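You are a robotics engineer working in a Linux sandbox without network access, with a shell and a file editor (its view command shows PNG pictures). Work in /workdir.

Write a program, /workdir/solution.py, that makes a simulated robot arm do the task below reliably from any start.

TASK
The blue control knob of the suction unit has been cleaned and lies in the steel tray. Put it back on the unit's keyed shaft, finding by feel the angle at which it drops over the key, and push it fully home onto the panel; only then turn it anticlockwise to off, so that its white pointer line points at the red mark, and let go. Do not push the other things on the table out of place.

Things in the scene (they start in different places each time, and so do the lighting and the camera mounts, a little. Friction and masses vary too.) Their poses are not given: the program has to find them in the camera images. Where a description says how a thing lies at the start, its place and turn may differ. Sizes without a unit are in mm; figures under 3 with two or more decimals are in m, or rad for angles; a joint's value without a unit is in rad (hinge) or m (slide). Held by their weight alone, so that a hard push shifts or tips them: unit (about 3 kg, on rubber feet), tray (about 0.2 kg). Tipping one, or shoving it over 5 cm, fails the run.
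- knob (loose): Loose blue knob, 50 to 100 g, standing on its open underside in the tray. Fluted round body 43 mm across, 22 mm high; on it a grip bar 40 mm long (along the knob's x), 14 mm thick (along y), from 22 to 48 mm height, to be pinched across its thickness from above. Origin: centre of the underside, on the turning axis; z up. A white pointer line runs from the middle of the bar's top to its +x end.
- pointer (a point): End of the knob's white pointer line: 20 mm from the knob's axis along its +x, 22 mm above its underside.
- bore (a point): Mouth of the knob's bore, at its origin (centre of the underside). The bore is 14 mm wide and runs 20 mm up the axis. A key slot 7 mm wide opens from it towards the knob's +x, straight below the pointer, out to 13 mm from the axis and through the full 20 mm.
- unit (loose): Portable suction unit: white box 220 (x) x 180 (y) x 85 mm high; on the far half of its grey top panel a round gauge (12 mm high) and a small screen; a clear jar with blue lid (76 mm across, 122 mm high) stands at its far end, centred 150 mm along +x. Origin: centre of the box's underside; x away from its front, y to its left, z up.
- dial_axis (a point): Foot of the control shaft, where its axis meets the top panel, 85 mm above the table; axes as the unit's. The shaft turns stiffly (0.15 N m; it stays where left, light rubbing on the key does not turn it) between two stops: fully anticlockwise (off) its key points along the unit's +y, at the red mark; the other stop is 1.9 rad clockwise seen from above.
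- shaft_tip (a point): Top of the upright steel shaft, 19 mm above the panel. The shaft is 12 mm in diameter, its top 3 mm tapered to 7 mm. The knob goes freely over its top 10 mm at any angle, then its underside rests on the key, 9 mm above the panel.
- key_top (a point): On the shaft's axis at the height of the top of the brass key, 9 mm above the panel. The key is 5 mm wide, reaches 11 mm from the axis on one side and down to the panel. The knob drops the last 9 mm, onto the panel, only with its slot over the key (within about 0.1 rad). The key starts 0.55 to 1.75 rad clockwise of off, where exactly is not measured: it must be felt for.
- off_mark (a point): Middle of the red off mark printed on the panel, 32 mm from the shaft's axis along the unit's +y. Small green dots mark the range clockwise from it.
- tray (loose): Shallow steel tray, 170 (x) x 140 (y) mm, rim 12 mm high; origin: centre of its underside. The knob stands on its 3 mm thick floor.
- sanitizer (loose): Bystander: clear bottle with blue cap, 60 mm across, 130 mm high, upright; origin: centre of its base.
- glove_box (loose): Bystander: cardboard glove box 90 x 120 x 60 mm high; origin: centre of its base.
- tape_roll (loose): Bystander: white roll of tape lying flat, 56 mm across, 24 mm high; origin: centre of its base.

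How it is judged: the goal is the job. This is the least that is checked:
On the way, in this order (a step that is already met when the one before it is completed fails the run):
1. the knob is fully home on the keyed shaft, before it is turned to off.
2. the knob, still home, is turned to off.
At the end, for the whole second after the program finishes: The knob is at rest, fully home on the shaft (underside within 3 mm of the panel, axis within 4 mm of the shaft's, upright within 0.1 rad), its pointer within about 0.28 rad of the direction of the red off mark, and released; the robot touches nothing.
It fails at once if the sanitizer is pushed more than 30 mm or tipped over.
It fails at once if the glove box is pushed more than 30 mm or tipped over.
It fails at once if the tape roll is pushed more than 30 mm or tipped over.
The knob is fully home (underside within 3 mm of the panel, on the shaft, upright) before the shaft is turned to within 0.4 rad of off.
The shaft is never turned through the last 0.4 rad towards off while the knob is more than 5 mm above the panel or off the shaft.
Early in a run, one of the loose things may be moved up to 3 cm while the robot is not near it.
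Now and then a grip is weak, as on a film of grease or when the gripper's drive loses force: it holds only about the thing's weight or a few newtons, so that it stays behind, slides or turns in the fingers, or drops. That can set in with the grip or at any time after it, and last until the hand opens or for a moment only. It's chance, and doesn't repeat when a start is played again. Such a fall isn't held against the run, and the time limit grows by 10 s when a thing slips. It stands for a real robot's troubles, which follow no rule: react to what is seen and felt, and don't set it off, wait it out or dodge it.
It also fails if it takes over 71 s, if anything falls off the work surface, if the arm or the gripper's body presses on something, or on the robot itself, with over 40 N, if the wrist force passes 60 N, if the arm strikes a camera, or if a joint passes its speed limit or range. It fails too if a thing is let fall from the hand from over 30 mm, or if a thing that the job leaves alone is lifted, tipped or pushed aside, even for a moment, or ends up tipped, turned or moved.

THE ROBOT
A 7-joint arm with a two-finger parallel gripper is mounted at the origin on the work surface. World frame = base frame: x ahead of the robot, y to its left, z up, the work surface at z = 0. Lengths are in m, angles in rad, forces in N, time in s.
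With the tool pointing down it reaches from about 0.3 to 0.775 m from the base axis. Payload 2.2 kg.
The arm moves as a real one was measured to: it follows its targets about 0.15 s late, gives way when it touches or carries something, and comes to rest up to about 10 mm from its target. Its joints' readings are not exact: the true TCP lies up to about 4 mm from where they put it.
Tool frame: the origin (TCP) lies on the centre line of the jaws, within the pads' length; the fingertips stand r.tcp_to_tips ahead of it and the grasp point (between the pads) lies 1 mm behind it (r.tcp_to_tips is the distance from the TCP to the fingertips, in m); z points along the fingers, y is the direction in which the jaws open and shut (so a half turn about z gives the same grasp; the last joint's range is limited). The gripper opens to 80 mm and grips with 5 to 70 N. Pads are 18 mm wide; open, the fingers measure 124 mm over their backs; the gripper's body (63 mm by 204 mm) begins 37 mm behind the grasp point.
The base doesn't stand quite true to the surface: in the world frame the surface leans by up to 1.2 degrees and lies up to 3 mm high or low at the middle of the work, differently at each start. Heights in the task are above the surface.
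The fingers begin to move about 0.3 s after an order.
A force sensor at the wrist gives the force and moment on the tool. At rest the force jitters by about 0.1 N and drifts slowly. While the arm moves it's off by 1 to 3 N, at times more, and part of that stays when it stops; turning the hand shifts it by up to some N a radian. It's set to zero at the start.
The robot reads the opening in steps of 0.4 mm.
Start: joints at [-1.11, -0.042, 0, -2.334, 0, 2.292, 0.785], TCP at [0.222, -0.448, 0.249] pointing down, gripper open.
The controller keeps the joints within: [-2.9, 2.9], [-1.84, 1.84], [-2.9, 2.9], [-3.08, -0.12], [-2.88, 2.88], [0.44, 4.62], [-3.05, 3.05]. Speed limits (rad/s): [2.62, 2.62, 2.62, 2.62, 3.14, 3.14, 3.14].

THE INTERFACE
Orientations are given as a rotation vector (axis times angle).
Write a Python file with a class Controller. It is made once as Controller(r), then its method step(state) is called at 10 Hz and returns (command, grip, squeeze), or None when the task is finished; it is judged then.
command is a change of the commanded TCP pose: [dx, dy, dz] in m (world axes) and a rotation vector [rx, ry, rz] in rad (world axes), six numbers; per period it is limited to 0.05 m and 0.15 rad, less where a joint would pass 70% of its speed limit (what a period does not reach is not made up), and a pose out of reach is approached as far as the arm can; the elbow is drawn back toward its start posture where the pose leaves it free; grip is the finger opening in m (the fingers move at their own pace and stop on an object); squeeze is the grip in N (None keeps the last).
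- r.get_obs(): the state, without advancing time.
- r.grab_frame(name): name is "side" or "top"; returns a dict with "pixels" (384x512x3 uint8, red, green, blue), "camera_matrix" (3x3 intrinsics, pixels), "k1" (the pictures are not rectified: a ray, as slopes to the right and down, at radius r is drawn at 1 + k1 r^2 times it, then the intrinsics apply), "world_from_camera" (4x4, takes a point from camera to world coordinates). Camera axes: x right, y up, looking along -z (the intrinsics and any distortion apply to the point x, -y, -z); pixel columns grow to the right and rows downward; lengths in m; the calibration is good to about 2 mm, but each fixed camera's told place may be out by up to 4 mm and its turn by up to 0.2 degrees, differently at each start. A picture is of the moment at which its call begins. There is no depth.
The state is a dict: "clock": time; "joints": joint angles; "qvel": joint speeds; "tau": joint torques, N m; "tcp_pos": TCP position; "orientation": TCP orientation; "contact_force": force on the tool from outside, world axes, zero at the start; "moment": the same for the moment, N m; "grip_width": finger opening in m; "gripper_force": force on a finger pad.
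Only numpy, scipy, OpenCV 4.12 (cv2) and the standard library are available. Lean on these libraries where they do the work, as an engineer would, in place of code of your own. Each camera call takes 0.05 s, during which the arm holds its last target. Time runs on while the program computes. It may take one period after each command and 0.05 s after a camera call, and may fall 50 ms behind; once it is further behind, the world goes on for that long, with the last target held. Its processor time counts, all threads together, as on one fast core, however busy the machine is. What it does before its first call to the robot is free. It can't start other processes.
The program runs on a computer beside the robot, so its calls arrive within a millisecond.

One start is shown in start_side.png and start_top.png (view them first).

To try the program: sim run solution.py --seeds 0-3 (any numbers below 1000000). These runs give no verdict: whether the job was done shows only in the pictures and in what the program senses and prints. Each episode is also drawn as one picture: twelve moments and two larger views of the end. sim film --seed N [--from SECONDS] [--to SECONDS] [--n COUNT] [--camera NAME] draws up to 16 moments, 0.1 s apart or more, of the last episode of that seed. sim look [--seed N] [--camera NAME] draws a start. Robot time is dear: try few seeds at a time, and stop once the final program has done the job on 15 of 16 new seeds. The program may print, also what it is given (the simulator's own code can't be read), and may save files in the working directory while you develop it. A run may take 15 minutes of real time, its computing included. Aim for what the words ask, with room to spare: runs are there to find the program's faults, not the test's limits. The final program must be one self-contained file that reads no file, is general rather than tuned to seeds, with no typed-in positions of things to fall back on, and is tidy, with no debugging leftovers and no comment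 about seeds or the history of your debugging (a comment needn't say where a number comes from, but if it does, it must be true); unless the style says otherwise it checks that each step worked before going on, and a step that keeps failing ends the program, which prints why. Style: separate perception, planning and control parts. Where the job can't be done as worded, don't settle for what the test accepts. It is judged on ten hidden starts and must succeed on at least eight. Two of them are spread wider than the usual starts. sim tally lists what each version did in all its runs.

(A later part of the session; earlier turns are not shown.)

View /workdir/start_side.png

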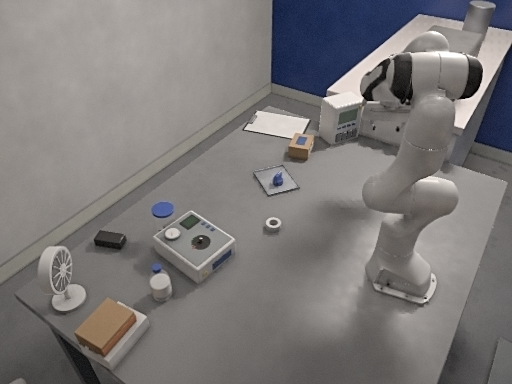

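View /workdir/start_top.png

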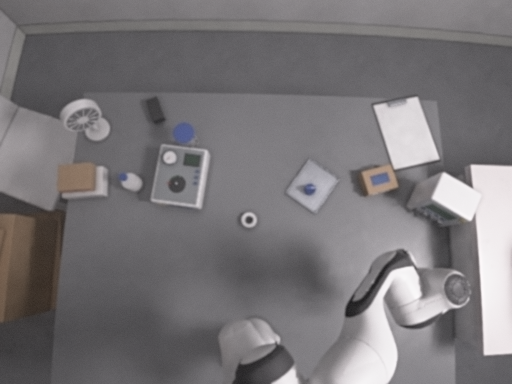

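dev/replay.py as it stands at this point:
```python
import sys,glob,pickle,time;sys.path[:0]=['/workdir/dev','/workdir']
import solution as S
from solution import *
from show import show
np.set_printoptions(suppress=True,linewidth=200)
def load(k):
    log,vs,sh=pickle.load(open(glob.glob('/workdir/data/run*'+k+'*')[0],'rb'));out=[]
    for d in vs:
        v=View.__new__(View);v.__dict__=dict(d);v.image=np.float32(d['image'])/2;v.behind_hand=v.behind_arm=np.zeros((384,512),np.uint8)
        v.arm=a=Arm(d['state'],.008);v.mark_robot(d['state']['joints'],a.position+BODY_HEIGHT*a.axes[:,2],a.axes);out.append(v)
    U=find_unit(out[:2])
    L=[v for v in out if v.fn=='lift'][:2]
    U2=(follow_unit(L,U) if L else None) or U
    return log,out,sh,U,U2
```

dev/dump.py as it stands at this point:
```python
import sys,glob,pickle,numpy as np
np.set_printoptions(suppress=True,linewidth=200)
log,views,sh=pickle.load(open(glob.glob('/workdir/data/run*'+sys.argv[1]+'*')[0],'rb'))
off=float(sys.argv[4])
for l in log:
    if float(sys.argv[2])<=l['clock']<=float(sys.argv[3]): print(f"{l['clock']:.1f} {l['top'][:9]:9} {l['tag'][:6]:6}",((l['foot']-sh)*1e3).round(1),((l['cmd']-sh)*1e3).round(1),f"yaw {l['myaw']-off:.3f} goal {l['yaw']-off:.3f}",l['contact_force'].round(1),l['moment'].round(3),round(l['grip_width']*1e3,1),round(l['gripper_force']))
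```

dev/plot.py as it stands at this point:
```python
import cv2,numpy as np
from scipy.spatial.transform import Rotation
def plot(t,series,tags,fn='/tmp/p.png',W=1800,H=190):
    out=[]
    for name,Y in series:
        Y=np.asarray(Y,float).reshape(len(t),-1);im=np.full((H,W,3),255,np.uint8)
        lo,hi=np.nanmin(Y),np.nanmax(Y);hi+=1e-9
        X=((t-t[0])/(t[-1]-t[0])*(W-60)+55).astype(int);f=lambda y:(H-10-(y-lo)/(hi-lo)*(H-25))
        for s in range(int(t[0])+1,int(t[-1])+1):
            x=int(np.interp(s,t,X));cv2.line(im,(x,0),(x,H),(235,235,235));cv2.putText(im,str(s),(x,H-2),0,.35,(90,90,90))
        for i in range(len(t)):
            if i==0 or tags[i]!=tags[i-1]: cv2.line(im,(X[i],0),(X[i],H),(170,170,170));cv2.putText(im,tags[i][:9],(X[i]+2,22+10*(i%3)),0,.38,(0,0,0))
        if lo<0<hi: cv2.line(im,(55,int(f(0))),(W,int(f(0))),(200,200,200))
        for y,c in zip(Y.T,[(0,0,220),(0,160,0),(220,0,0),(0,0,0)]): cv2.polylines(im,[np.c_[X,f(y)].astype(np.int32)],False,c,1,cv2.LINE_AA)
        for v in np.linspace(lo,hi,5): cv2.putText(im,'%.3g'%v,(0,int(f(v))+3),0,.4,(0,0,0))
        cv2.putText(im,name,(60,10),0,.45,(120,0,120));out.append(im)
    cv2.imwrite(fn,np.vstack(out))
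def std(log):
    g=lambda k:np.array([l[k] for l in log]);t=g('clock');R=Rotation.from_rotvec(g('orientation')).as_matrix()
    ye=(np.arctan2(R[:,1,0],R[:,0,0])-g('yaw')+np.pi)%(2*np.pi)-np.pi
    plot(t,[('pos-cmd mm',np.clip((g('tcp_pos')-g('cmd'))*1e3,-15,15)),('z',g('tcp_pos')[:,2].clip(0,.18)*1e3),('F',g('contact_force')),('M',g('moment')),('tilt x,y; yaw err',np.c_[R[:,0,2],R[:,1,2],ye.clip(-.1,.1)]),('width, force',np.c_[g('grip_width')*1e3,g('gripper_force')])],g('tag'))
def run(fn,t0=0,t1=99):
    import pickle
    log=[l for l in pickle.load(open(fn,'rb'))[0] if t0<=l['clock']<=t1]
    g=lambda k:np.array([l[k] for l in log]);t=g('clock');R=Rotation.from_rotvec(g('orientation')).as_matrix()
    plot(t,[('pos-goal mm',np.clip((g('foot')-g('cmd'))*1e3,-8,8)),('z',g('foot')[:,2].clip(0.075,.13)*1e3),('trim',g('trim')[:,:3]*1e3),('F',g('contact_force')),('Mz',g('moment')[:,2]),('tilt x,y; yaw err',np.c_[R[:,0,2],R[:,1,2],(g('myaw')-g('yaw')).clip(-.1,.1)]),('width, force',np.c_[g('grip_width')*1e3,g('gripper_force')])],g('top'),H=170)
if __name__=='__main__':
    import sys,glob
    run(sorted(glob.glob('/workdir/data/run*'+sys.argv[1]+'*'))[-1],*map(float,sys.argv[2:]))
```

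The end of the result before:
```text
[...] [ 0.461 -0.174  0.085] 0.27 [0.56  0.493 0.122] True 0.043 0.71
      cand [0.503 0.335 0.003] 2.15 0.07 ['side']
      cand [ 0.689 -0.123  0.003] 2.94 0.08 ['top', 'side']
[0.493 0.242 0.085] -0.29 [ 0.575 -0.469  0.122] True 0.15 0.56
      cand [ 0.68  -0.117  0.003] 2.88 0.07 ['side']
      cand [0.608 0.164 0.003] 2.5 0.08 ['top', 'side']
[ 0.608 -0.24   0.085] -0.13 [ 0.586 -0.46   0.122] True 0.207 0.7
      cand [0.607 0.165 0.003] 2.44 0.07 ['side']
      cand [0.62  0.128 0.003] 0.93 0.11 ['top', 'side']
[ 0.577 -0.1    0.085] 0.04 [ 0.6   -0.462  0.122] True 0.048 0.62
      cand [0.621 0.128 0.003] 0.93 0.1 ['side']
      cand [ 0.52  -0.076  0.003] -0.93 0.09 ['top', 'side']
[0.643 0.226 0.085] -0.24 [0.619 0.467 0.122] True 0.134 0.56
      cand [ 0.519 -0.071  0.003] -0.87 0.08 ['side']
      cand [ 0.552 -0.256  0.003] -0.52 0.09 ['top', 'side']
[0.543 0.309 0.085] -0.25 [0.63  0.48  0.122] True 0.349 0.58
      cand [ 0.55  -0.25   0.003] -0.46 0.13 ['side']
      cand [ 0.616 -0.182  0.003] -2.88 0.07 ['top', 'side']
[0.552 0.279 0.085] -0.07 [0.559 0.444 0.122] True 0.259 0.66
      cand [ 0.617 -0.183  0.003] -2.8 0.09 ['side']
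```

```bash
cd /workdir; sim run dev/logged.py --seeds 2-6
```

```text
seed 2: ran (31.45 s, 0.75 s of it while the program computed)
  peaks (forces smoothed over 0.04 s; joint_speed as a share of its limit): {'wrist_N': 17.91, 'joint_speed': 0.41}
  printed:
        find_unit [0.643  0.2259 0.085 ] -0.24
        find_knob [ 0.5197 -0.0765  0.003 ] yaw -0.93 misfit 0.09 ['top', 'side']
    0.0 survey yaw-off -2.44
    0.7 pick yaw-off -2.44
        follow_unit [14.5  9.9  0. ]
        follow_knob [ 0.519  -0.0752  0.003 ] yaw -1.11 misfit 0.12 ['side']
    6.9 lift yaw-off -2.27
        follow_unit [0. 0. 0.]
    7.9 gauge yaw-off -2.27
        fit_held [4.3 3.4 0. ] 0.16
        fit_held [-0.2  0.6  0. ] 0.14
        solve_offsets [5.9 6.4 0. ] along -0.2 res 0.4
    15.3 enter gap 0.0 dxy [-19.2  52.2] yaw-off 0.37
    19.8 find_key gap 8.7 dxy [0. 0.] yaw-off 0.37
    23.2 push_home gap 5.2 dxy [-0.  0.] yaw-off -1.04
    24.1 turn_off gap 0.0 dxy [-0.3  0.3] yaw-off -1.16
    28.1 let_go gap 0.2 dxy [0.2 1.7] yaw-off 0.03
        follow_knob [0.6513 0.2345 0.085 ] yaw 1.37 misfit 0.09 ['side']
    Done: the knob is home and turned to off.
    29.8 end gap 75.3 dxy [4.2 1.2] yaw-off 0.03
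    09874975.pkl
seed 3: ran (29.95 s, 1.05 s of it while the program computed)
  peaks (forces smoothed over 0.04 s; joint_speed as a share of its limit): {'wrist_N': 16.82, 'joint_speed': 0.5}
  printed:
        find_unit [ 0.5771 -0.1004  0.085 ] 0.04
        find_knob [0.6198 0.1282 0.003 ] yaw 0.93 misfit 0.11 ['top', 'side']
    0.0 survey yaw-off -2.72
    1.1 pick yaw-off -2.72
        follow_unit [20.8 -8.5  0. ]
        follow_knob [0.6185 0.1293 0.003 ] yaw 0.91 misfit 0.10 ['side']
    7.9 lift yaw-off -0.69
        follow_unit [0. 0. 0.]
    8.9 gauge yaw-off -0.69
        fit_held [-3.2  4.1  0. ] 0.28
        fit_held [-1.1 -1.5  0. ] 0.19
        solve_offsets [-3.3  4.1  0. ] along 1.5 res 0.6
    14.9 enter gap 0.0 dxy [-38.   44.9] yaw-off -0.11
    19.0 find_key gap 10.0 dxy [0. 0.] yaw-off -0.11
    21.6 push_home gap 7.1 dxy [-1.6  0.3] yaw-off -0.96
    22.5 turn_off gap 0.0 dxy [-1.7  0.7] yaw-off -1.07
    26.7 let_go gap 0.3 dxy [ 0.9 -1.7] yaw-off 0.04
        follow_knob [ 0.598  -0.1087  0.085 ] yaw 1.65 misfit 0.13 ['side']
    Done: the knob is home and turned to off.
    28.4 end gap 76.7 dxy [ 4.1 -3.5] yaw-off 0.05
    27564397.pkl
seed 4: ran (68.66 s, 2.46 s of it while the program computed)
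  peaks (forces smoothed over 0.04 s; joint_speed as a share of its limit): {'wrist_N': 19.71, 'joint_speed': 0.42}
  printed:
        find_unit [0.5435 0.3089 0.085 ] -0.25
        find_knob [ 0.5513 -0.256   0.003 ] yaw -0.46 misfit 0.09 ['top', 'side']
    0.0 survey yaw-off -2.43
    0.7 pick yaw-off -2.43
        follow_unit [0. 0. 0.]
        follow_knob [ 0.5521 -0.2572  0.003 ] yaw -0.52 misfit 0.11 ['side']
    6.6 lift yaw-off -1.79
        follow_unit [17.8 -8.4  0. ]
    7.6 gauge yaw-off -1.79
        fit_held [-8.4  9.5  0. ] 0.35
        fit_held [ 1.2 -6.8  0. ] 0.27
        solve_offsets [-8.4  8.1  0. ] along 3.0 res 4.3
    At 14.6 s: the knob moved in the fingers.
    14.6 recover yaw-off 0.35
        follow_knob [0.5355 0.3587 0.085 ] yaw 1.63 misfit 0.09 ['side']
    19.8 pick yaw-off 0.35
        follow_unit None
        follow_knob [0.5354 0.3588 0.085 ] yaw 1.63 misfit 0.09 ['side']
    24.8 lift yaw-off 0.31
    25.4 gauge yaw-off 0.31
        fit_held [-6.4  2.5  0. ] 0.35
        fit_held [ 2.6 -0.9  0. ] 0.22
        solve_offsets [-7.9  6.9  0. ] along -1.3 res 1.7
    30.7 enter gap 0.0 dxy [-27.1  52. ] yaw-off 0.35
    35.2 find_key gap 9.6 dxy [0. 0.] yaw-off 0.36
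    37.9 push_home gap 6.6 dxy [1.8 0.6] yaw-off -0.78
    39.5 turn_off gap 0.0 dxy [1.9 0.3] yaw-off -0.90
    At 43.4 s: no stop was felt at off.
    43.4 recover gap 0.1 dxy [-0.2  3. ] yaw-off 0.60
        follow_knob [0.566  0.2992 0.085 ] yaw 1.89 misfit 0.13 ['side']
    45.1 pick gap 76.3 dxy [3.9 3.9] yaw-off 0.60
        follow_knob [0.5664 0.2988 0.085 ] yaw 1.89 misfit 0.13 ['side']
    49.8 find_key gap -0.1 dxy [0.3 0.9] yaw-off 0.57
    50.1 push_home gap -0.1 dxy [0.3 1. ] yaw-off 0.57
    50.8 turn_off gap 0.0 dxy [0.1 0.9] yaw-off 0.57
    At 51.3 s: no stop was felt at off.
    51.3 recover gap 0.1 dxy [0.2 1. ] yaw-off 0.60
        follow_knob [0.5664 0.2998 0.085 ] yaw 1.89 misfit 0.13 ['side']
    53.0 pick gap 75.2 dxy [2.6 0.4] yaw-off 0.60
        follow_knob [0.5664 0.2997 0.085 ] yaw 1.89 misfit 0.13 ['side']
    57.8 find_key gap 0.2 dxy [0.5 1. ] yaw-off 0.57
    58.1 push_home gap 0.2 dxy [0.5 0.9] yaw-off 0.57
    58.8 turn_off gap 0.0 dxy [0.4 0.9] yaw-off 0.57
    At 59.3 s: no stop was felt at off.
    59.3 recover gap 0.1 dxy [0.5 1. ] yaw-off 0.60
        follow_knob [0.5666 0.2998 0.085 ] yaw 1.89 misfit 0.14 ['side']
    61.0 pick gap 75.1 dxy [3.2 0.7] yaw-off 0.60
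        follow_knob [0.5666 0.2997 0.085 ] yaw 1.83 misfit 0.14 ['side']
    65.7 find_key gap 0.2 dxy [0.8 0.9] yaw-off 0.57
    66.4 push_home gap 0.1 dxy [0.8 0.8] yaw-off 0.57
    66.9 turn_off gap 0.0 dxy [0.7 0.8] yaw-off 0.57
    At 67.4 s: no stop was felt at off.
    Giving up after 5 attempts.
    67.4 end gap 0.1 dxy [0.8 0.9] yaw-off 0.60
    17441031.pkl
seed 5: ran (61.46 s, 2.06 s of it while the program computed)
  peaks (forces smoothed over 0.04 s; joint_speed as a share of its limit): {'wrist_N': 26.36, 'joint_speed': 0.42}
  printed:
        find_unit [ 0.6079 -0.2404  0.085 ] -0.13
        find_knob [0.6082 0.1643 0.003 ] yaw 2.50 misfit 0.08 ['top', 'side']
    0.0 survey yaw-off -2.55
    0.9 pick yaw-off -2.55
        follow_unit [-26.   11.4   0. ]
        follow_knob [0.6081 0.1647 0.003 ] yaw 2.50 misfit 0.07 ['side']
    8.7 lift yaw-off 1.06
    At 9.3 s: the knob slipped out of the fingers.
    9.3 recover yaw-off 1.06
        follow_knob [0.6185 0.1717 0.003 ] yaw 2.50 misfit 0.08 ['side']
    11.0 pick yaw-off 1.05
        follow_unit [0. 0. 0.]
        follow_knob [0.6187 0.1724 0.003 ] yaw 2.56 misfit 0.09 ['side']
    15.6 lift yaw-off 1.06
        follow_unit [0. 0. 0.]
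    16.6 gauge yaw-off 1.06
        fit_held [-4.2  4.2  0. ] 0.14
        fit_held [ 1.2 -0.2  0. ] 0.15
        solve_offsets [-7.  13.7  0. ] along -0.9 res 0.5
    22.6 enter gap 0.0 dxy [-32.1  49.6] yaw-off -0.01
    27.1 find_key gap 9.0 dxy [0. 0.] yaw-off -0.00
    29.9 push_home gap 6.1 dxy [ 0.9 -0.3] yaw-off -0.98
    31.8 turn_off gap 0.0 dxy [ 0.8 -0.6] yaw-off -1.21
    At 36.2 s: no stop was felt at off.
    36.2 recover gap 0.8 dxy [-0.1  1.8] yaw-off 0.62
        follow_knob [ 0.5847 -0.2314  0.085 ] yaw 1.97 misfit 0.08 ['side']
    37.9 pick gap 76.4 dxy [3.7 2.6] yaw-off 0.61
        follow_knob [ 0.5846 -0.2312  0.085 ] yaw 1.97 misfit 0.08 ['side']
    42.7 find_key gap 0.5 dxy [ 0.5 -0.7] yaw-off 0.53
    43.0 push_home gap 0.5 dxy [ 0.5 -0.7] yaw-off 0.53
    43.8 turn_off gap 0.0 dxy [ 0.4 -0.7] yaw-off 0.53
    At 44.6 s: no stop was felt at off.
    44.6 recover gap 0.3 dxy [ 0.6 -0.6] yaw-off 0.61
        follow_knob [ 0.5851 -0.2299  0.085 ] yaw 2.15 misfit 0.09 ['side']
    46.3 pick gap 75.3 dxy [ 2.9 -0.3] yaw-off 0.61
        follow_knob [ 0.5842 -0.2301  0.085 ] yaw 2.09 misfit 0.08 ['side']
    51.0 find_key gap 0.4 dxy [ 0.6 -0.5] yaw-off 0.71
    52.1 push_home gap 0.2 dxy [ 0.9 -0.4] yaw-off 0.71
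    At 52.6 s: no stop was felt at off.
    52.6 recover gap 0.0 dxy [ 0.9 -0.4] yaw-off 0.71
        follow_knob [ 0.5852 -0.2316  0.085 ] yaw 2.15 misfit 0.08 ['side']
    54.3 pick gap 75.3 dxy [2.7 0.1] yaw-off 0.71
        follow_knob [ 0.5849 -0.2321  0.085 ] yaw 2.09 misfit 0.07 ['side']
    59.1 find_key gap 0.4 dxy [ 0.8 -0.4] yaw-off 0.71
    59.4 push_home gap 0.4 dxy [ 0.8 -0.4] yaw-off 0.71
    At 60.2 s: no stop was felt at off.
    Giving up after 5 attempts.
    60.2 end gap 0.0 dxy [ 0.7 -0.3] yaw-off 0.71
    19300162.pkl
seed 6: ran (65.39 s, 2.59 s of it while the program computed)
  peaks (forces smoothed over 0.04 s; joint_speed as a share of its limit): {'wrist_N': 23.7, 'joint_speed': 0.41}
  printed:
        find_unit [0.5519 0.2788 0.085 ] -0.07
        find_knob [ 0.6158 -0.1817  0.003 ] yaw -2.82 misfit 0.07 ['top', 'side']
    0.0 survey yaw-off -2.61
    0.6 pick yaw-off -2.61
        follow_unit [23.3 -2.4  0. ]
        follow_knob [ 0.6137 -0.178   0.003 ] yaw -0.12 misfit 0.07 ['side']
        follow_unit [0. 0. 0.]
        follow_knob [ 0.6132 -0.1773  0.003 ] yaw -2.68 misfit 0.07 ['side']
        follow_unit [0. 0. 0.]
        follow_knob [ 0.614  -0.1784  0.003 ] yaw -0.26 misfit 0.07 ['side']
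    At 8.0 s: the knob is not seen to stay in one place.
    7.9 recover yaw-off 1.91
        follow_unit [0. 0. 0.]
        find_knob [ 0.6158 -0.182   0.003 ] yaw -2.88 misfit 0.07 ['top', 'side']
    12.2 pick yaw-off 0.18
        follow_unit [0. 0. 0.]
        follow_knob [ 0.6142 -0.1792  0.003 ] yaw -0.26 misfit 0.07 ['side']
        follow_unit [0. 0. 0.]
        follow_knob [ 0.6144 -0.1792  0.003 ] yaw -0.20 misfit 0.08 ['side']
    19.7 lift yaw-off 1.38
        follow_unit [0. 0. 0.]
    20.7 gauge yaw-off 1.38
        fit_held [-4.7  0.5  0. ] 0.23
        fit_held [ 1.6 -0.1  0. ] 0.25
        solve_offsets [-1.1  0.8  0. ] along -1.1 res 0.8
    26.9 enter gap 0.0 dxy [-35.4  44.9] yaw-off 0.17
    31.2 find_key gap 9.1 dxy [0. 0.] yaw-off 0.17
    34.6 push_home gap 5.7 dxy [1.9 0.3] yaw-off -1.12
    36.0 turn_off gap 0.0 dxy [ 2.2 -0.5] yaw-off -1.33
    At 40.5 s: no stop was felt at off.
    40.5 recover gap 0.5 dxy [-1.4  3.5] yaw-off 0.62
        follow_knob [0.5783 0.2766 0.085 ] yaw 2.09 misfit 0.14 ['side']
    42.2 pick gap 76.2 dxy [2.1 3.9] yaw-off 0.62
        follow_knob [0.5782 0.2768 0.085 ] yaw 2.09 misfit 0.14 ['side']
    47.0 find_key gap 0.4 dxy [0.1 0.5] yaw-off 0.59
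    47.2 push_home gap 0.4 dxy [0.1 0.5] yaw-off 0.59
    48.0 turn_off gap 0.0 dxy [-0.   0.5] yaw-off 0.59
    At 48.4 s: no stop was felt at off.
    48.4 recover gap 0.0 dxy [-0.   0.5] yaw-off 0.60
        follow_knob [0.5784 0.2772 0.085 ] yaw 2.09 misfit 0.14 ['side']
    50.0 pick gap 75.2 dxy [3. 0.] yaw-off 0.60
        follow_knob [0.5785 0.2767 0.085 ] yaw 2.03 misfit 0.14 ['side']
    54.5 find_key gap 0.2 dxy [0.3 0.6] yaw-off 0.59
    54.8 push_home gap 0.2 dxy [0.3 0.6] yaw-off 0.59
    55.5 turn_off gap 0.0 dxy [0.2 0.6] yaw-off 0.59
    At 55.9 s: no stop was felt at off.
    55.9 recover gap 0.0 dxy [0.2 0.6] yaw-off 0.61
        follow_knob [0.5785 0.2772 0.085 ] yaw 2.03 misfit 0.13 ['side']
    57.6 pick gap 75.3 dxy [3.6 0.3] yaw-off 0.61
        follow_knob [0.5785 0.2771 0.085 ] yaw 2.03 misfit 0.13 ['side']
    62.4 find_key gap 0.2 dxy [0.4 0.6] yaw-off 0.53
    62.7 push_home gap 0.2 dxy [0.3 0.6] yaw-off 0.53
    63.4 turn_off gap 0.0 dxy [0.3 0.5] yaw-off 0.53
    At 64.1 s: no stop was felt at off.
    Giving up after 5 attempts.
    64.1 end gap 0.2 dxy [0.3 0.7] yaw-off 0.61
    78675752.pkl
seed 2 drawn, picture: /workdir/pics/film_22_2.png
seed 3 drawn, picture: /workdir/pics/film_22_3.png
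seed 4 drawn, picture: /workdir/pics/film_22_4.png
seed 5 drawn, picture: /workdir/pics/film_22_5.png
seed 6 drawn, picture: /workdir/pics/film_22_6.png
5 run
```

```bash
cd /workdir; cat > dev/tq.py <<'E'
from replay import *
ks=sys.argv[1:];rows=[]
for k in ks:
    log,V,sh,U0,U=load(k)
    im=np.full((260,900,3),255,np.uint8);X=lambda a:int((a+1.9)/2.7*900);Y=lambda m:int(60-m*450)
    for a in np.arange(-1.8,.8,.1): cv2.line(im,(X(a),0),(X(a),260),(230,230,230) if abs(a)>.01 else (0,0,0));cv2.putText(im,'%.1f'%a,(X(a)-10,255),0,.3,(0,0,0))
    for m in np.arange(-.4,.11,.1): cv2.line(im,(0,Y(m)),(900,Y(m)),(230,230,230));cv2.putText(im,'%.1f'%m,(0,Y(m)),0,.35,(0,0,0))
    col={'find_key':(0,160,0),'push_home':(200,0,200),'turn_off':(0,0,220)}
    for a,b in zip(log,log[1:]):
        if a['top'] in col:
            cv2.line(im,(X(a['myaw']-U.off),Y(a['moment'][2])),(X(b['myaw']-U.off),Y(b['moment'][2])),col[a['top']],1,cv2.LINE_AA)
            cv2.line(im,(X(a['myaw']-U.off),int(240-(a['foot'][2]-sh[2])*1e4)),(X(b['myaw']-U.off),int(240-(b['foot'][2]-sh[2])*1e4)),(200,120,0),1)
    cv2.putText(im,k+' grip %.0f'%np.median([l['gripper_force'] for l in log if l['top']=='turn_off']),(40,15),0,.5,(0,0,0));rows.append(im)
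if len(rows)%2: rows.append(rows[0]*0)
cv2.imwrite('/tmp/p.png',np.vstack([np.hstack(rows[i:i+2]) for i in range(0,len(rows),2)]))
E
python3 dev/tq.py 52473536 70046045 09874975 27564397 17441031 19300162 78675752; python3 dev/dump.py 78675752 34 40.8 1.50 | cut -c1-150
```

View /tmp/p.png

```text
34.0 find_key  find_k [1.5 0.9 8.4] [ 0.  0. -1.] yaw -0.877 goal -1.031 [-4.3  0.2  7.5] [ 0.165  0.604 -0.052] 15.1 48
34.1 find_key  find_k [1.6 0.8 8.3] [ 0.   0.  -1.3] yaw -0.917 goal -1.071 [-3.9  0.1  6.7] [ 0.119  0.567 -0.05 ] 15.1 48
34.2 find_key  find_k [1.6 0.7 8.1] [ 0.   0.  -1.5] yaw -0.956 goal -1.111 [-4.3 -0.2  6.7] [ 0.161  0.551 -0.034] 15.1 48
34.3 find_key  find_k [1.6 0.6 8. ] [ 0.  0. -2.] yaw -0.996 goal -1.151 [-4.  -0.4  6.1] [ 0.11   0.55  -0.026] 15.1 48
34.4 find_key  find_k [1.7 0.5 7.8] [ 0.   0.  -2.2] yaw -1.036 goal -1.191 [-3.3  0.3  6.9] [ 0.143  0.531 -0.017] 15.1 48
34.5 find_key  find_k [1.8 0.3 7.1] [ 0.   0.  -3.4] yaw -1.076 goal -1.231 [-2.8  0.9  3.5] [ 0.375  0.301 -0.042] 15.1 48
34.6 push_home press  [1.9 0.3 5.5] [ 0.   0.  -5.4] yaw -1.116 goal -1.266 [-3.6  0.2  6.1] [0.134 0.476 0.003] 15.1 49
34.7 push_home press  [ 2.1 -0.   4.9] [ 0.   0.  -7.4] yaw -1.156 goal -1.266 [-3.4  1.4  7. ] [ 0.386  0.505 -0.108] 14.7 50
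34.8 push_home press  [ 2.1 -0.1  4.3] [ 0.   0.  -9.4] yaw -1.194 goal -1.266 [-3.3 -0.6  7.5] [ 0.03   0.443 -0.067] 14.7 50
34.9 push_home press  [ 2.1 -0.1  3.9] [  0.    0.  -10.9] yaw -1.216 goal -1.266 [-3.4 -0.8  9.6] [-0.074  0.517 -0.059] 14.7 51
35.0 push_home press  [ 2.1 -0.1  3.2] [  0.   0. -12.] yaw -1.225 goal -1.266 [-4.1 -0.7 10.7] [-0.097  0.59  -0.063] 14.7 51
35.1 push_home press  [ 2.2 -0.2  2.5] [  0.    0.  -13.3] yaw -1.229 goal -1.266 [-3.8 -0.4 10.2] [-0.045  0.614 -0.073] 14.7 51
35.2 push_home press  [ 2.2 -0.2  1.9] [  0.   0. -14.] yaw -1.232 goal -1.266 [-4.6 -0.2 12.3] [-0.068  0.787 -0.062] 14.7 51
35.3 push_home press  [ 2.2 -0.2  1.8] [  0.    0.  -14.6] yaw -1.233 goal -1.266 [-4.8 -0.3 12.6] [-0.079  0.791 -0.055] 14.7 51
35.4 push_home press  [ 2.2 -0.2  1.7] [  0.    0.  -15.1] yaw -1.235 goal -1.266 [-4.9 -1.1 12.9] [-0.16   0.805 -0.049] 14.7 52
35.5 push_home press  [ 2.2 -0.2  1.5] [  0.    0.  -17.1] yaw -1.235 goal -1.366 [-4.3 -1.  12.6] [-0.181  0.723 -0.067] 14.7 51
35.6 push_home press  [ 2.2 -0.2  0.6] [  0.    0.  -19.1] yaw -1.239 goal -1.366 [-4.5 -1.2 13.4] [-0.267  0.773 -0.004] 14.7 52
35.7 push_home press  [ 2.2 -0.2 -0.1] [  0.    0.  -20.8] yaw -1.278 goal -1.366 [-5.8 -3.4 15.7] [-0.647  1.068  0.091] 14.7 54
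35.8 push_home press  [ 2.2 -0.4 -0.1] [  0.    0.  -21.7] yaw -1.309 goal -1.366 [-7.8 -3.5 18.5] [-0.606  1.376  0.054] 14.7 54
35.9 push_home press  [ 2.2 -0.4 -0.2] [  0.    0.  -22.3] yaw -1.322 goal -1.366 [-7.4 -3.3 19.6] [-0.542  1.338  0.074] 14.7 54
36.0 turn_off  turn_o [ 2.2 -0.5 -0.2] [  0.    0.  -20.3] yaw -1.327 goal -1.286 [-7.4 -2.9 19.9] [-0.502  1.318  0.1  ] 14.7 55
36.1 turn_off  turn_o [ 2.1 -0.4 -0.2] [  0.    0.  -18.3] yaw -1.329 goal -1.206 [-7.8 -4.  21.9] [-0.715  1.318  0.095] 14.7 55
36.2 turn_off  turn_o [ 2.1 -0.4 -0.3] [  0.    0.  -16.3] yaw -1.314 goal -1.126 [-7.6 -3.8 23. ] [-0.669  1.376 -0.187] 14.7 53
36.3 turn_off  turn_o [ 2.2 -0.2 -0.2] [  0.    0.  -14.3] yaw -1.265 goal -1.046 [-7.6 -3.3 20.6] [-0.493  1.277 -0.199] 14.4 52
36.4 turn_off  turn_o [ 2.2 -0.1 -0.2] [  0.    0.  -12.3] yaw -1.199 goal -0.966 [-6.9 -3.2 17.5] [-0.416  1.18  -0.176] 14.4 52
36.5 turn_off  turn_o [ 2.2  0.1 -0.1] [  0.    0.  -10.3] yaw -1.125 goal -0.886 [-6.5 -2.3 17.5] [-0.351  1.157 -0.269] 14.4 51
36.6 turn_off  turn_o [ 2.2  0.4 -0.1] [ 0.   0.  -8.3] yaw -1.048 goal -0.806 [-7.5 -2.8 15.2] [-0.378  1.089 -0.266] 14.4 51
36.7 turn_off  turn_o [ 2.2  0.6 -0.1] [ 0.   0.  -6.3] yaw -0.970 goal -0.726 [-6.8 -1.9 13.9] [-0.333  1.035 -0.274] 14.4 50
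36.8 turn_off  turn_o [ 2.1  0.9 -0. ] [ 0.   0.  -4.3] yaw -0.890 goal -0.646 [-6.7 -2.5 12.2] [-0.301  1.01  -0.285] 14.4 50
36.9 turn_off  turn_o [2.2 1.1 0.1] [ 0.   0.  -3.6] yaw -0.810 goal -0.566 [-5.1 -0.5  7.8] [-0.092  0.585 -0.273] 14.4 51
37.0 turn_off  turn_o [2.2 1.4 0.1] [ 0.  0. -3.] yaw -0.730 goal -0.486 [-4.9 -1.4  7.6] [-0.121  0.658 -0.273] 14.4 51
37.1 turn_off  turn_o [2.1 1.7 0.2] [ 0.   0.  -3.2] yaw -0.650 goal -0.406 [-6.1 -2.3  4.8] [-0.18   0.821 -0.28 ] 14.4 50
37.2 turn_off  turn_o [2.  1.9 0.2] [ 0.   0.  -3.8] yaw -0.570 goal -0.326 [-5.2 -0.7  3.4] [-0.109  0.745 -0.276] 14.4 50
37.3 turn_off  turn_o [1.8 2.1 0.2] [ 0.   0.  -4.6] yaw -0.490 goal -0.246 [-5.5 -1.4  2.8] [-0.039  0.688 -0.279] 14.0 50
37.4 turn_off  turn_o [1.6 2.2 0.2] [ 0.   0.  -5.4] yaw -0.410 goal -0.166 [-4.6 -0.7  3. ] [ 0.029  0.614 -0.29 ] 14.0 50
37.5 turn_off  turn_o [1.4 2.4 0.2] [ 0.   0.  -5.8] yaw -0.330 goal -0.086 [-5.4 -1.3  4.2] [ 0.026  0.685 -0.292] 14.0 50
37.6 turn_off  turn_o [1.2 2.6 0.2] [ 0.  0. -6.] yaw -0.250 goal -0.009 [-4.8  0.   4.8] [ 0.033  0.756 -0.298] 14.0 51
37.7 turn_off  turn_o [0.9 2.7 0.1] [ 0.   0.  -6.2] yaw -0.170 goal 0.053 [-5.8 -1.4  5. ] [ 0.029  0.819 -0.311] 14.0 51
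37.8 turn_off  turn_o [0.7 2.9 0.1] [ 0.   0.  -6.3] yaw -0.092 goal 0.103 [-5.6 -1.5  5.2] [ 0.028  0.877 -0.292] 14.0 51
37.9 turn_off  turn_o [0.5 3.  0.1] [ 0.   0.  -6.7] yaw -0.021 goal 0.143 [-6.4 -1.3  4.3] [-0.014  1.005 -0.303] 14.0 51
38.0 turn_off  turn_o [0.3 3.1 0.1] [ 0.   0.  -6.3] yaw 0.039 goal 0.174 [-7.3 -1.7  6.8] [-0.083  1.171 -0.31 ] 14.0 51
38.1 turn_off  turn_o [0.2 3.2 0.1] [ 0.   0.  -5.4] yaw 0.088 goal 0.200 [-8.6 -2.4  8.5] [-0.243  1.468 -0.32 ] 14.0 51
38.2 turn_off  turn_o [0.  3.4 0.1] [ 0.  0. -5.] yaw 0.129 goal 0.220 [-7.  -2.2  6.9] [-0.35   1.038 -0.285] 14.0 52
38.3 turn_off  turn_o [0.  3.5 0. ] [ 0.   0.  -3.8] yaw 0.161 goal 0.240 [-10.2  -2.7   9.3] [-0.363  1.873 -0.332] 14.0 53
38.4 turn_off  turn_o [0.  3.5 0. ] [ 0.   0.  -2.2] yaw 0.187 goal 0.260 [-11.7  -4.1  11. ] [-0.493  2.21  -0.339] 14.0 53
38.5 turn_off  turn_o [-0.   3.5  0.1] [ 0.   0.  -0.8] yaw 0.209 goal 0.280 [-12.3  -3.6  10. ] [-0.475  2.257 -0.343] 14.0 53
38.6 turn_off  turn_o [-0.1  3.5  0.1] [0.  0.  0.1] yaw 0.231 goal 0.300 [-11.8  -3.4   8.7] [-0.429  2.255 -0.344] 14.0 52
38.7 turn_off  turn_o [-0.1  3.6  0.2] [0.  0.  0.9] yaw 0.252 goal 0.320 [-11.4  -3.2   8.2] [-0.378  2.258 -0.335] 14.0 52
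38.8 turn_off  turn_o [-0.2  3.6  0.2] [0.  0.  1.5] yaw 0.273 goal 0.340 [-11.9  -3.1   7.6] [-0.332  2.286 -0.342] 14.0 52
38.9 turn_off  turn_o [-0.3  3.6  0.2] [0.  0.  1.7] yaw 0.293 goal 0.360 [-11.1  -2.6   6. ] [-0.29   2.293 -0.35 ] 14.0 52
39.0 turn_off  turn_o [-0.3  3.6  0.2] [0.  0.  1.8] yaw 0.314 goal 0.380 [-12.1  -2.6   6.1] [-0.254  2.33  -0.34 ] 14.0 52
39.1 turn_off  turn_o [-0.4  3.5  0.2] [0. 0. 2.] yaw 0.334 goal 0.400 [-12.8  -2.5   6.1] [-0.221  2.353 -0.339] 14.0 52
39.2 turn_off  turn_o [-0.4  3.5  0.3] [0.  0.  2.2] yaw 0.355 goal 0.420 [-12.4  -2.7   6.3] [-0.185  2.364 -0.345] 14.0 52
39.3 turn_off  turn_o [-0.5  3.5  0.3] [0.  0.  2.2] yaw 0.375 goal 0.440 [-12.3  -2.4   5.4] [-0.159  2.397 -0.341] 14.0 52
39.4 turn_off  turn_o [-0.6  3.5  0.3] [0.  0.  2.1] yaw 0.396 goal 0.460 [-12.8  -2.3   5.3] [-0.153  2.403 -0.338] 14.0 52
39.5 turn_off  turn_o [-0.6  3.5  0.3] [0.  0.  2.3] yaw 0.416 goal 0.480 [-12.2  -2.3   6. ] [-0.148  2.436 -0.341] 14.0 52
39.6 turn_off  turn_o [-0.7  3.5  0.3] [0.  0.  2.3] yaw 0.437 goal 0.500 [-12.7  -2.9   5.6] [-0.174  2.444 -0.343] 14.0 52
39.7 turn_off  turn_o [-0.8  3.5  0.3] [0.  0.  2.1] yaw 0.457 goal 0.520 [-12.4  -2.9   4.8] [-0.186  2.45  -0.341] 14.0 52
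39.8 turn_off  turn_o [-0.9  3.5  0.3] [0.  0.  2.1] yaw 0.477 goal 0.540 [-12.6  -2.8   5.8] [-0.199  2.447 -0.353] 14.0 52
39.9 turn_off  turn_o [-1.   3.5  0.3] [0.  0.  2.1] yaw 0.498 goal 0.560 [-12.4  -2.8   5.2] [-0.21   2.463 -0.339] 14.0 52
40.0 turn_off  turn_o [-1.   3.5  0.3] [0.  0.  2.1] yaw 0.518 goal 0.580 [-12.1  -2.9   5.8] [-0.233  2.47  -0.343] 14.0 52
40.1 turn_off  turn_o [-1.1  3.5  0.3] [0.  0.  2.4] yaw 0.538 goal 0.600 [-12.3  -3.1   6.3] [-0.252  2.475 -0.342] 14.0 52
40.2 turn_off  turn_o [-1.2  3.5  0.3] [0.  0.  2.7] yaw 0.558 goal 0.620 [-12.5  -3.2   6.6] [-0.257  2.49  -0.348] 14.0 52
40.3 turn_off  turn_o [-1.3  3.5  0.3] [0.  0.  2.9] yaw 0.579 goal 0.640 [-12.9  -3.2   6. ] [-0.265  2.487 -0.334] 14.0 52
40.4 turn_off  turn_o [-1.3  3.5  0.3] [0.  0.  2.8] yaw 0.599 goal 0.660 [-12.7  -3.7   5.3] [-0.284  2.488 -0.337] 14.0 52
40.5 recover   wait   [-1.4  3.5  0.3] [-1.4  3.5  0.3] yaw 0.619 goal 0.619 [-12.2  -3.7   5.6] [-0.287  2.5   -0.34 ] 14.0 52
40.6 recover   wait   [-1.5  3.5  0.3] [-1.4  3.5  0.3] yaw 0.638 goal 0.619 [-11.8  -3.6   5.7] [-0.427  2.417 -0.315] 14.0 52
40.7 recover   wait   [-1.6  3.6  0.2] [-1.4  3.5  0.3] yaw 0.638 goal 0.619 [-11.3  -5.2   6.6] [-0.705  2.184 -0.311] 14.0 52
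```

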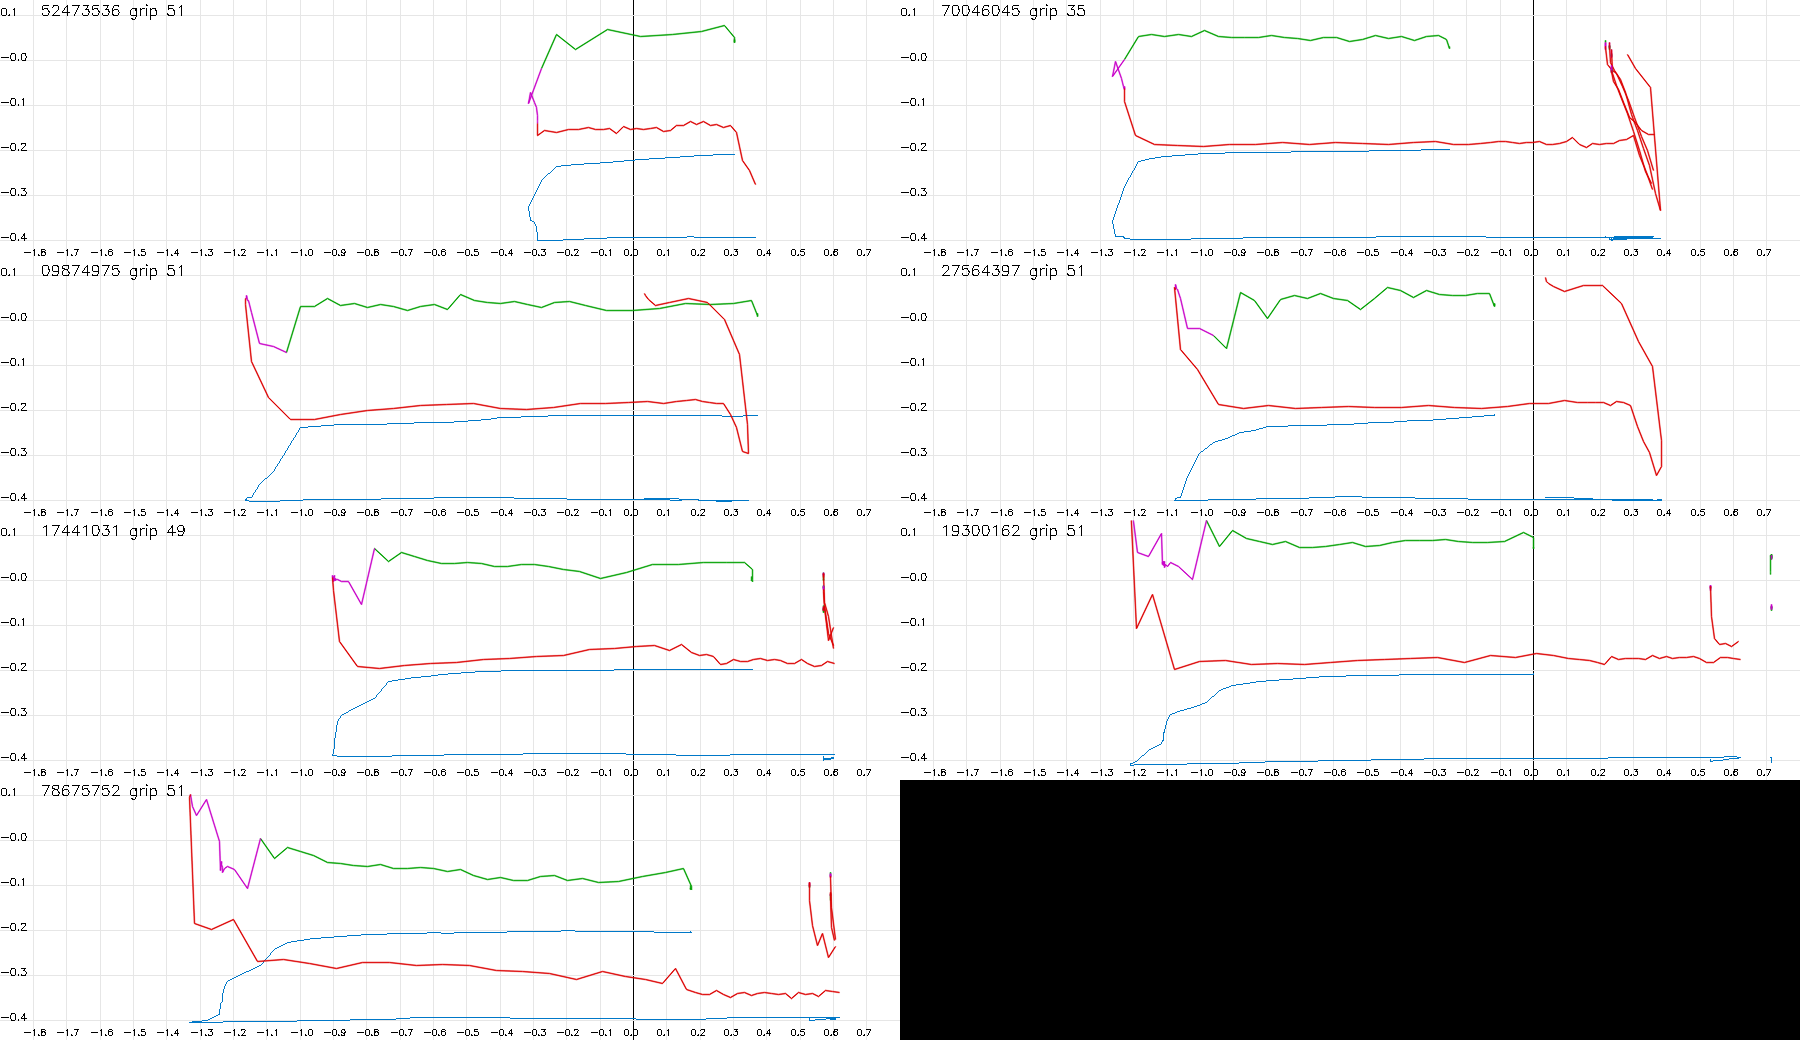

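```bash
cd /workdir; cat > dev/t8.py <<'E'
from replay import *
T=[]
for k in sys.argv[1:]:
    log,V,sh,U0,U=load(k)
    G=[v for v in V if v.fn=='gauge']
    fz=[(l['myaw'],l['contact_force'][2]) for l in log if l['top']=='gauge' and l['tag']=='move']
    ent=[l for l in log if l['top']=='enter'][-1]
    print(k,'dFz/dyaw',np.polyfit(*np.array(fz).T,1).round(2),'entry shift',((ent['foot']-ent['cmd'])[:2]*1e3).round(1),'unit yaw change',round(U.yaw-U0.yaw,3))
    for a,b in list(zip(G[::2],G[1::2]))[:1]:
        bias=U.bias('side')
        for v in (b,a):
            e=v.arm.position+(PANEL_HEIGHT-b.arm.position[2])*UP
            p,m=fit_held(v,e+bias,v.arm.axes,U);bias=p-e
            q=KnobPatch(v,p,v.hand_outline(p+BODY_HEIGHT*v.arm.axes[:,2],v.arm.axes),U,True);w=v.window(p+.022*UP,.046)
            print('   ',(bias*1e3).round(1),round(m,2))
            T.append(np.vstack([cv2.resize(v.image[w][...,::-1]*1.5,(150,150),interpolation=cv2.INTER_NEAREST).clip(0,255).astype(np.uint8),cv2.cvtColor(show(q,p,v.arm.axes,150),cv2.COLOR_GRAY2BGR)]))
cv2.imwrite('/tmp/m.png',np.hstack(T))
E
python3 dev/t8.py 70046045 09874975 27564397 17441031 19300162 78675752
```

View /tmp/m.png

```text
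70046045 dFz/dyaw [-0.54  0.91] entry shift [0.8 0.7] unit yaw change -0.001
    [-5.3  4.3  0. ] 0.3
    [0.8 6.  0. ] 0.23
09874975 dFz/dyaw [ 0.13 -0.9 ] entry shift [-0.1 -0.3] unit yaw change 0.004
    [6.  5.8 0. ] 0.15
    [5.5 6.8 0. ] 0.14
27564397 dFz/dyaw [-0.19 -0.52] entry shift [-1.9  0.3] unit yaw change 0.008
    [-3.8  5.9  0. ] 0.31
    [-3.9  5.4  0. ] 0.26
17441031 dFz/dyaw [-0.   -0.63] entry shift [-0.7  1.5] unit yaw change -0.0
    [-10.5  13.5   0. ] 0.35
    [-9.4  6.7  0. ] 0.27
19300162 dFz/dyaw [ 0.18 -1.22] entry shift [ 0.4 -0.4] unit yaw change 0.001
    [-7.3 13.2  0. ] 0.15
    [-6.2 13.   0. ] 0.16
78675752 dFz/dyaw [ 0.06 -0.84] entry shift [-0.9  0.9] unit yaw change -0.002
    [-1.3  0.2  0. ] 0.23
    [ 0.3 -0.1  0. ] 0.25
```

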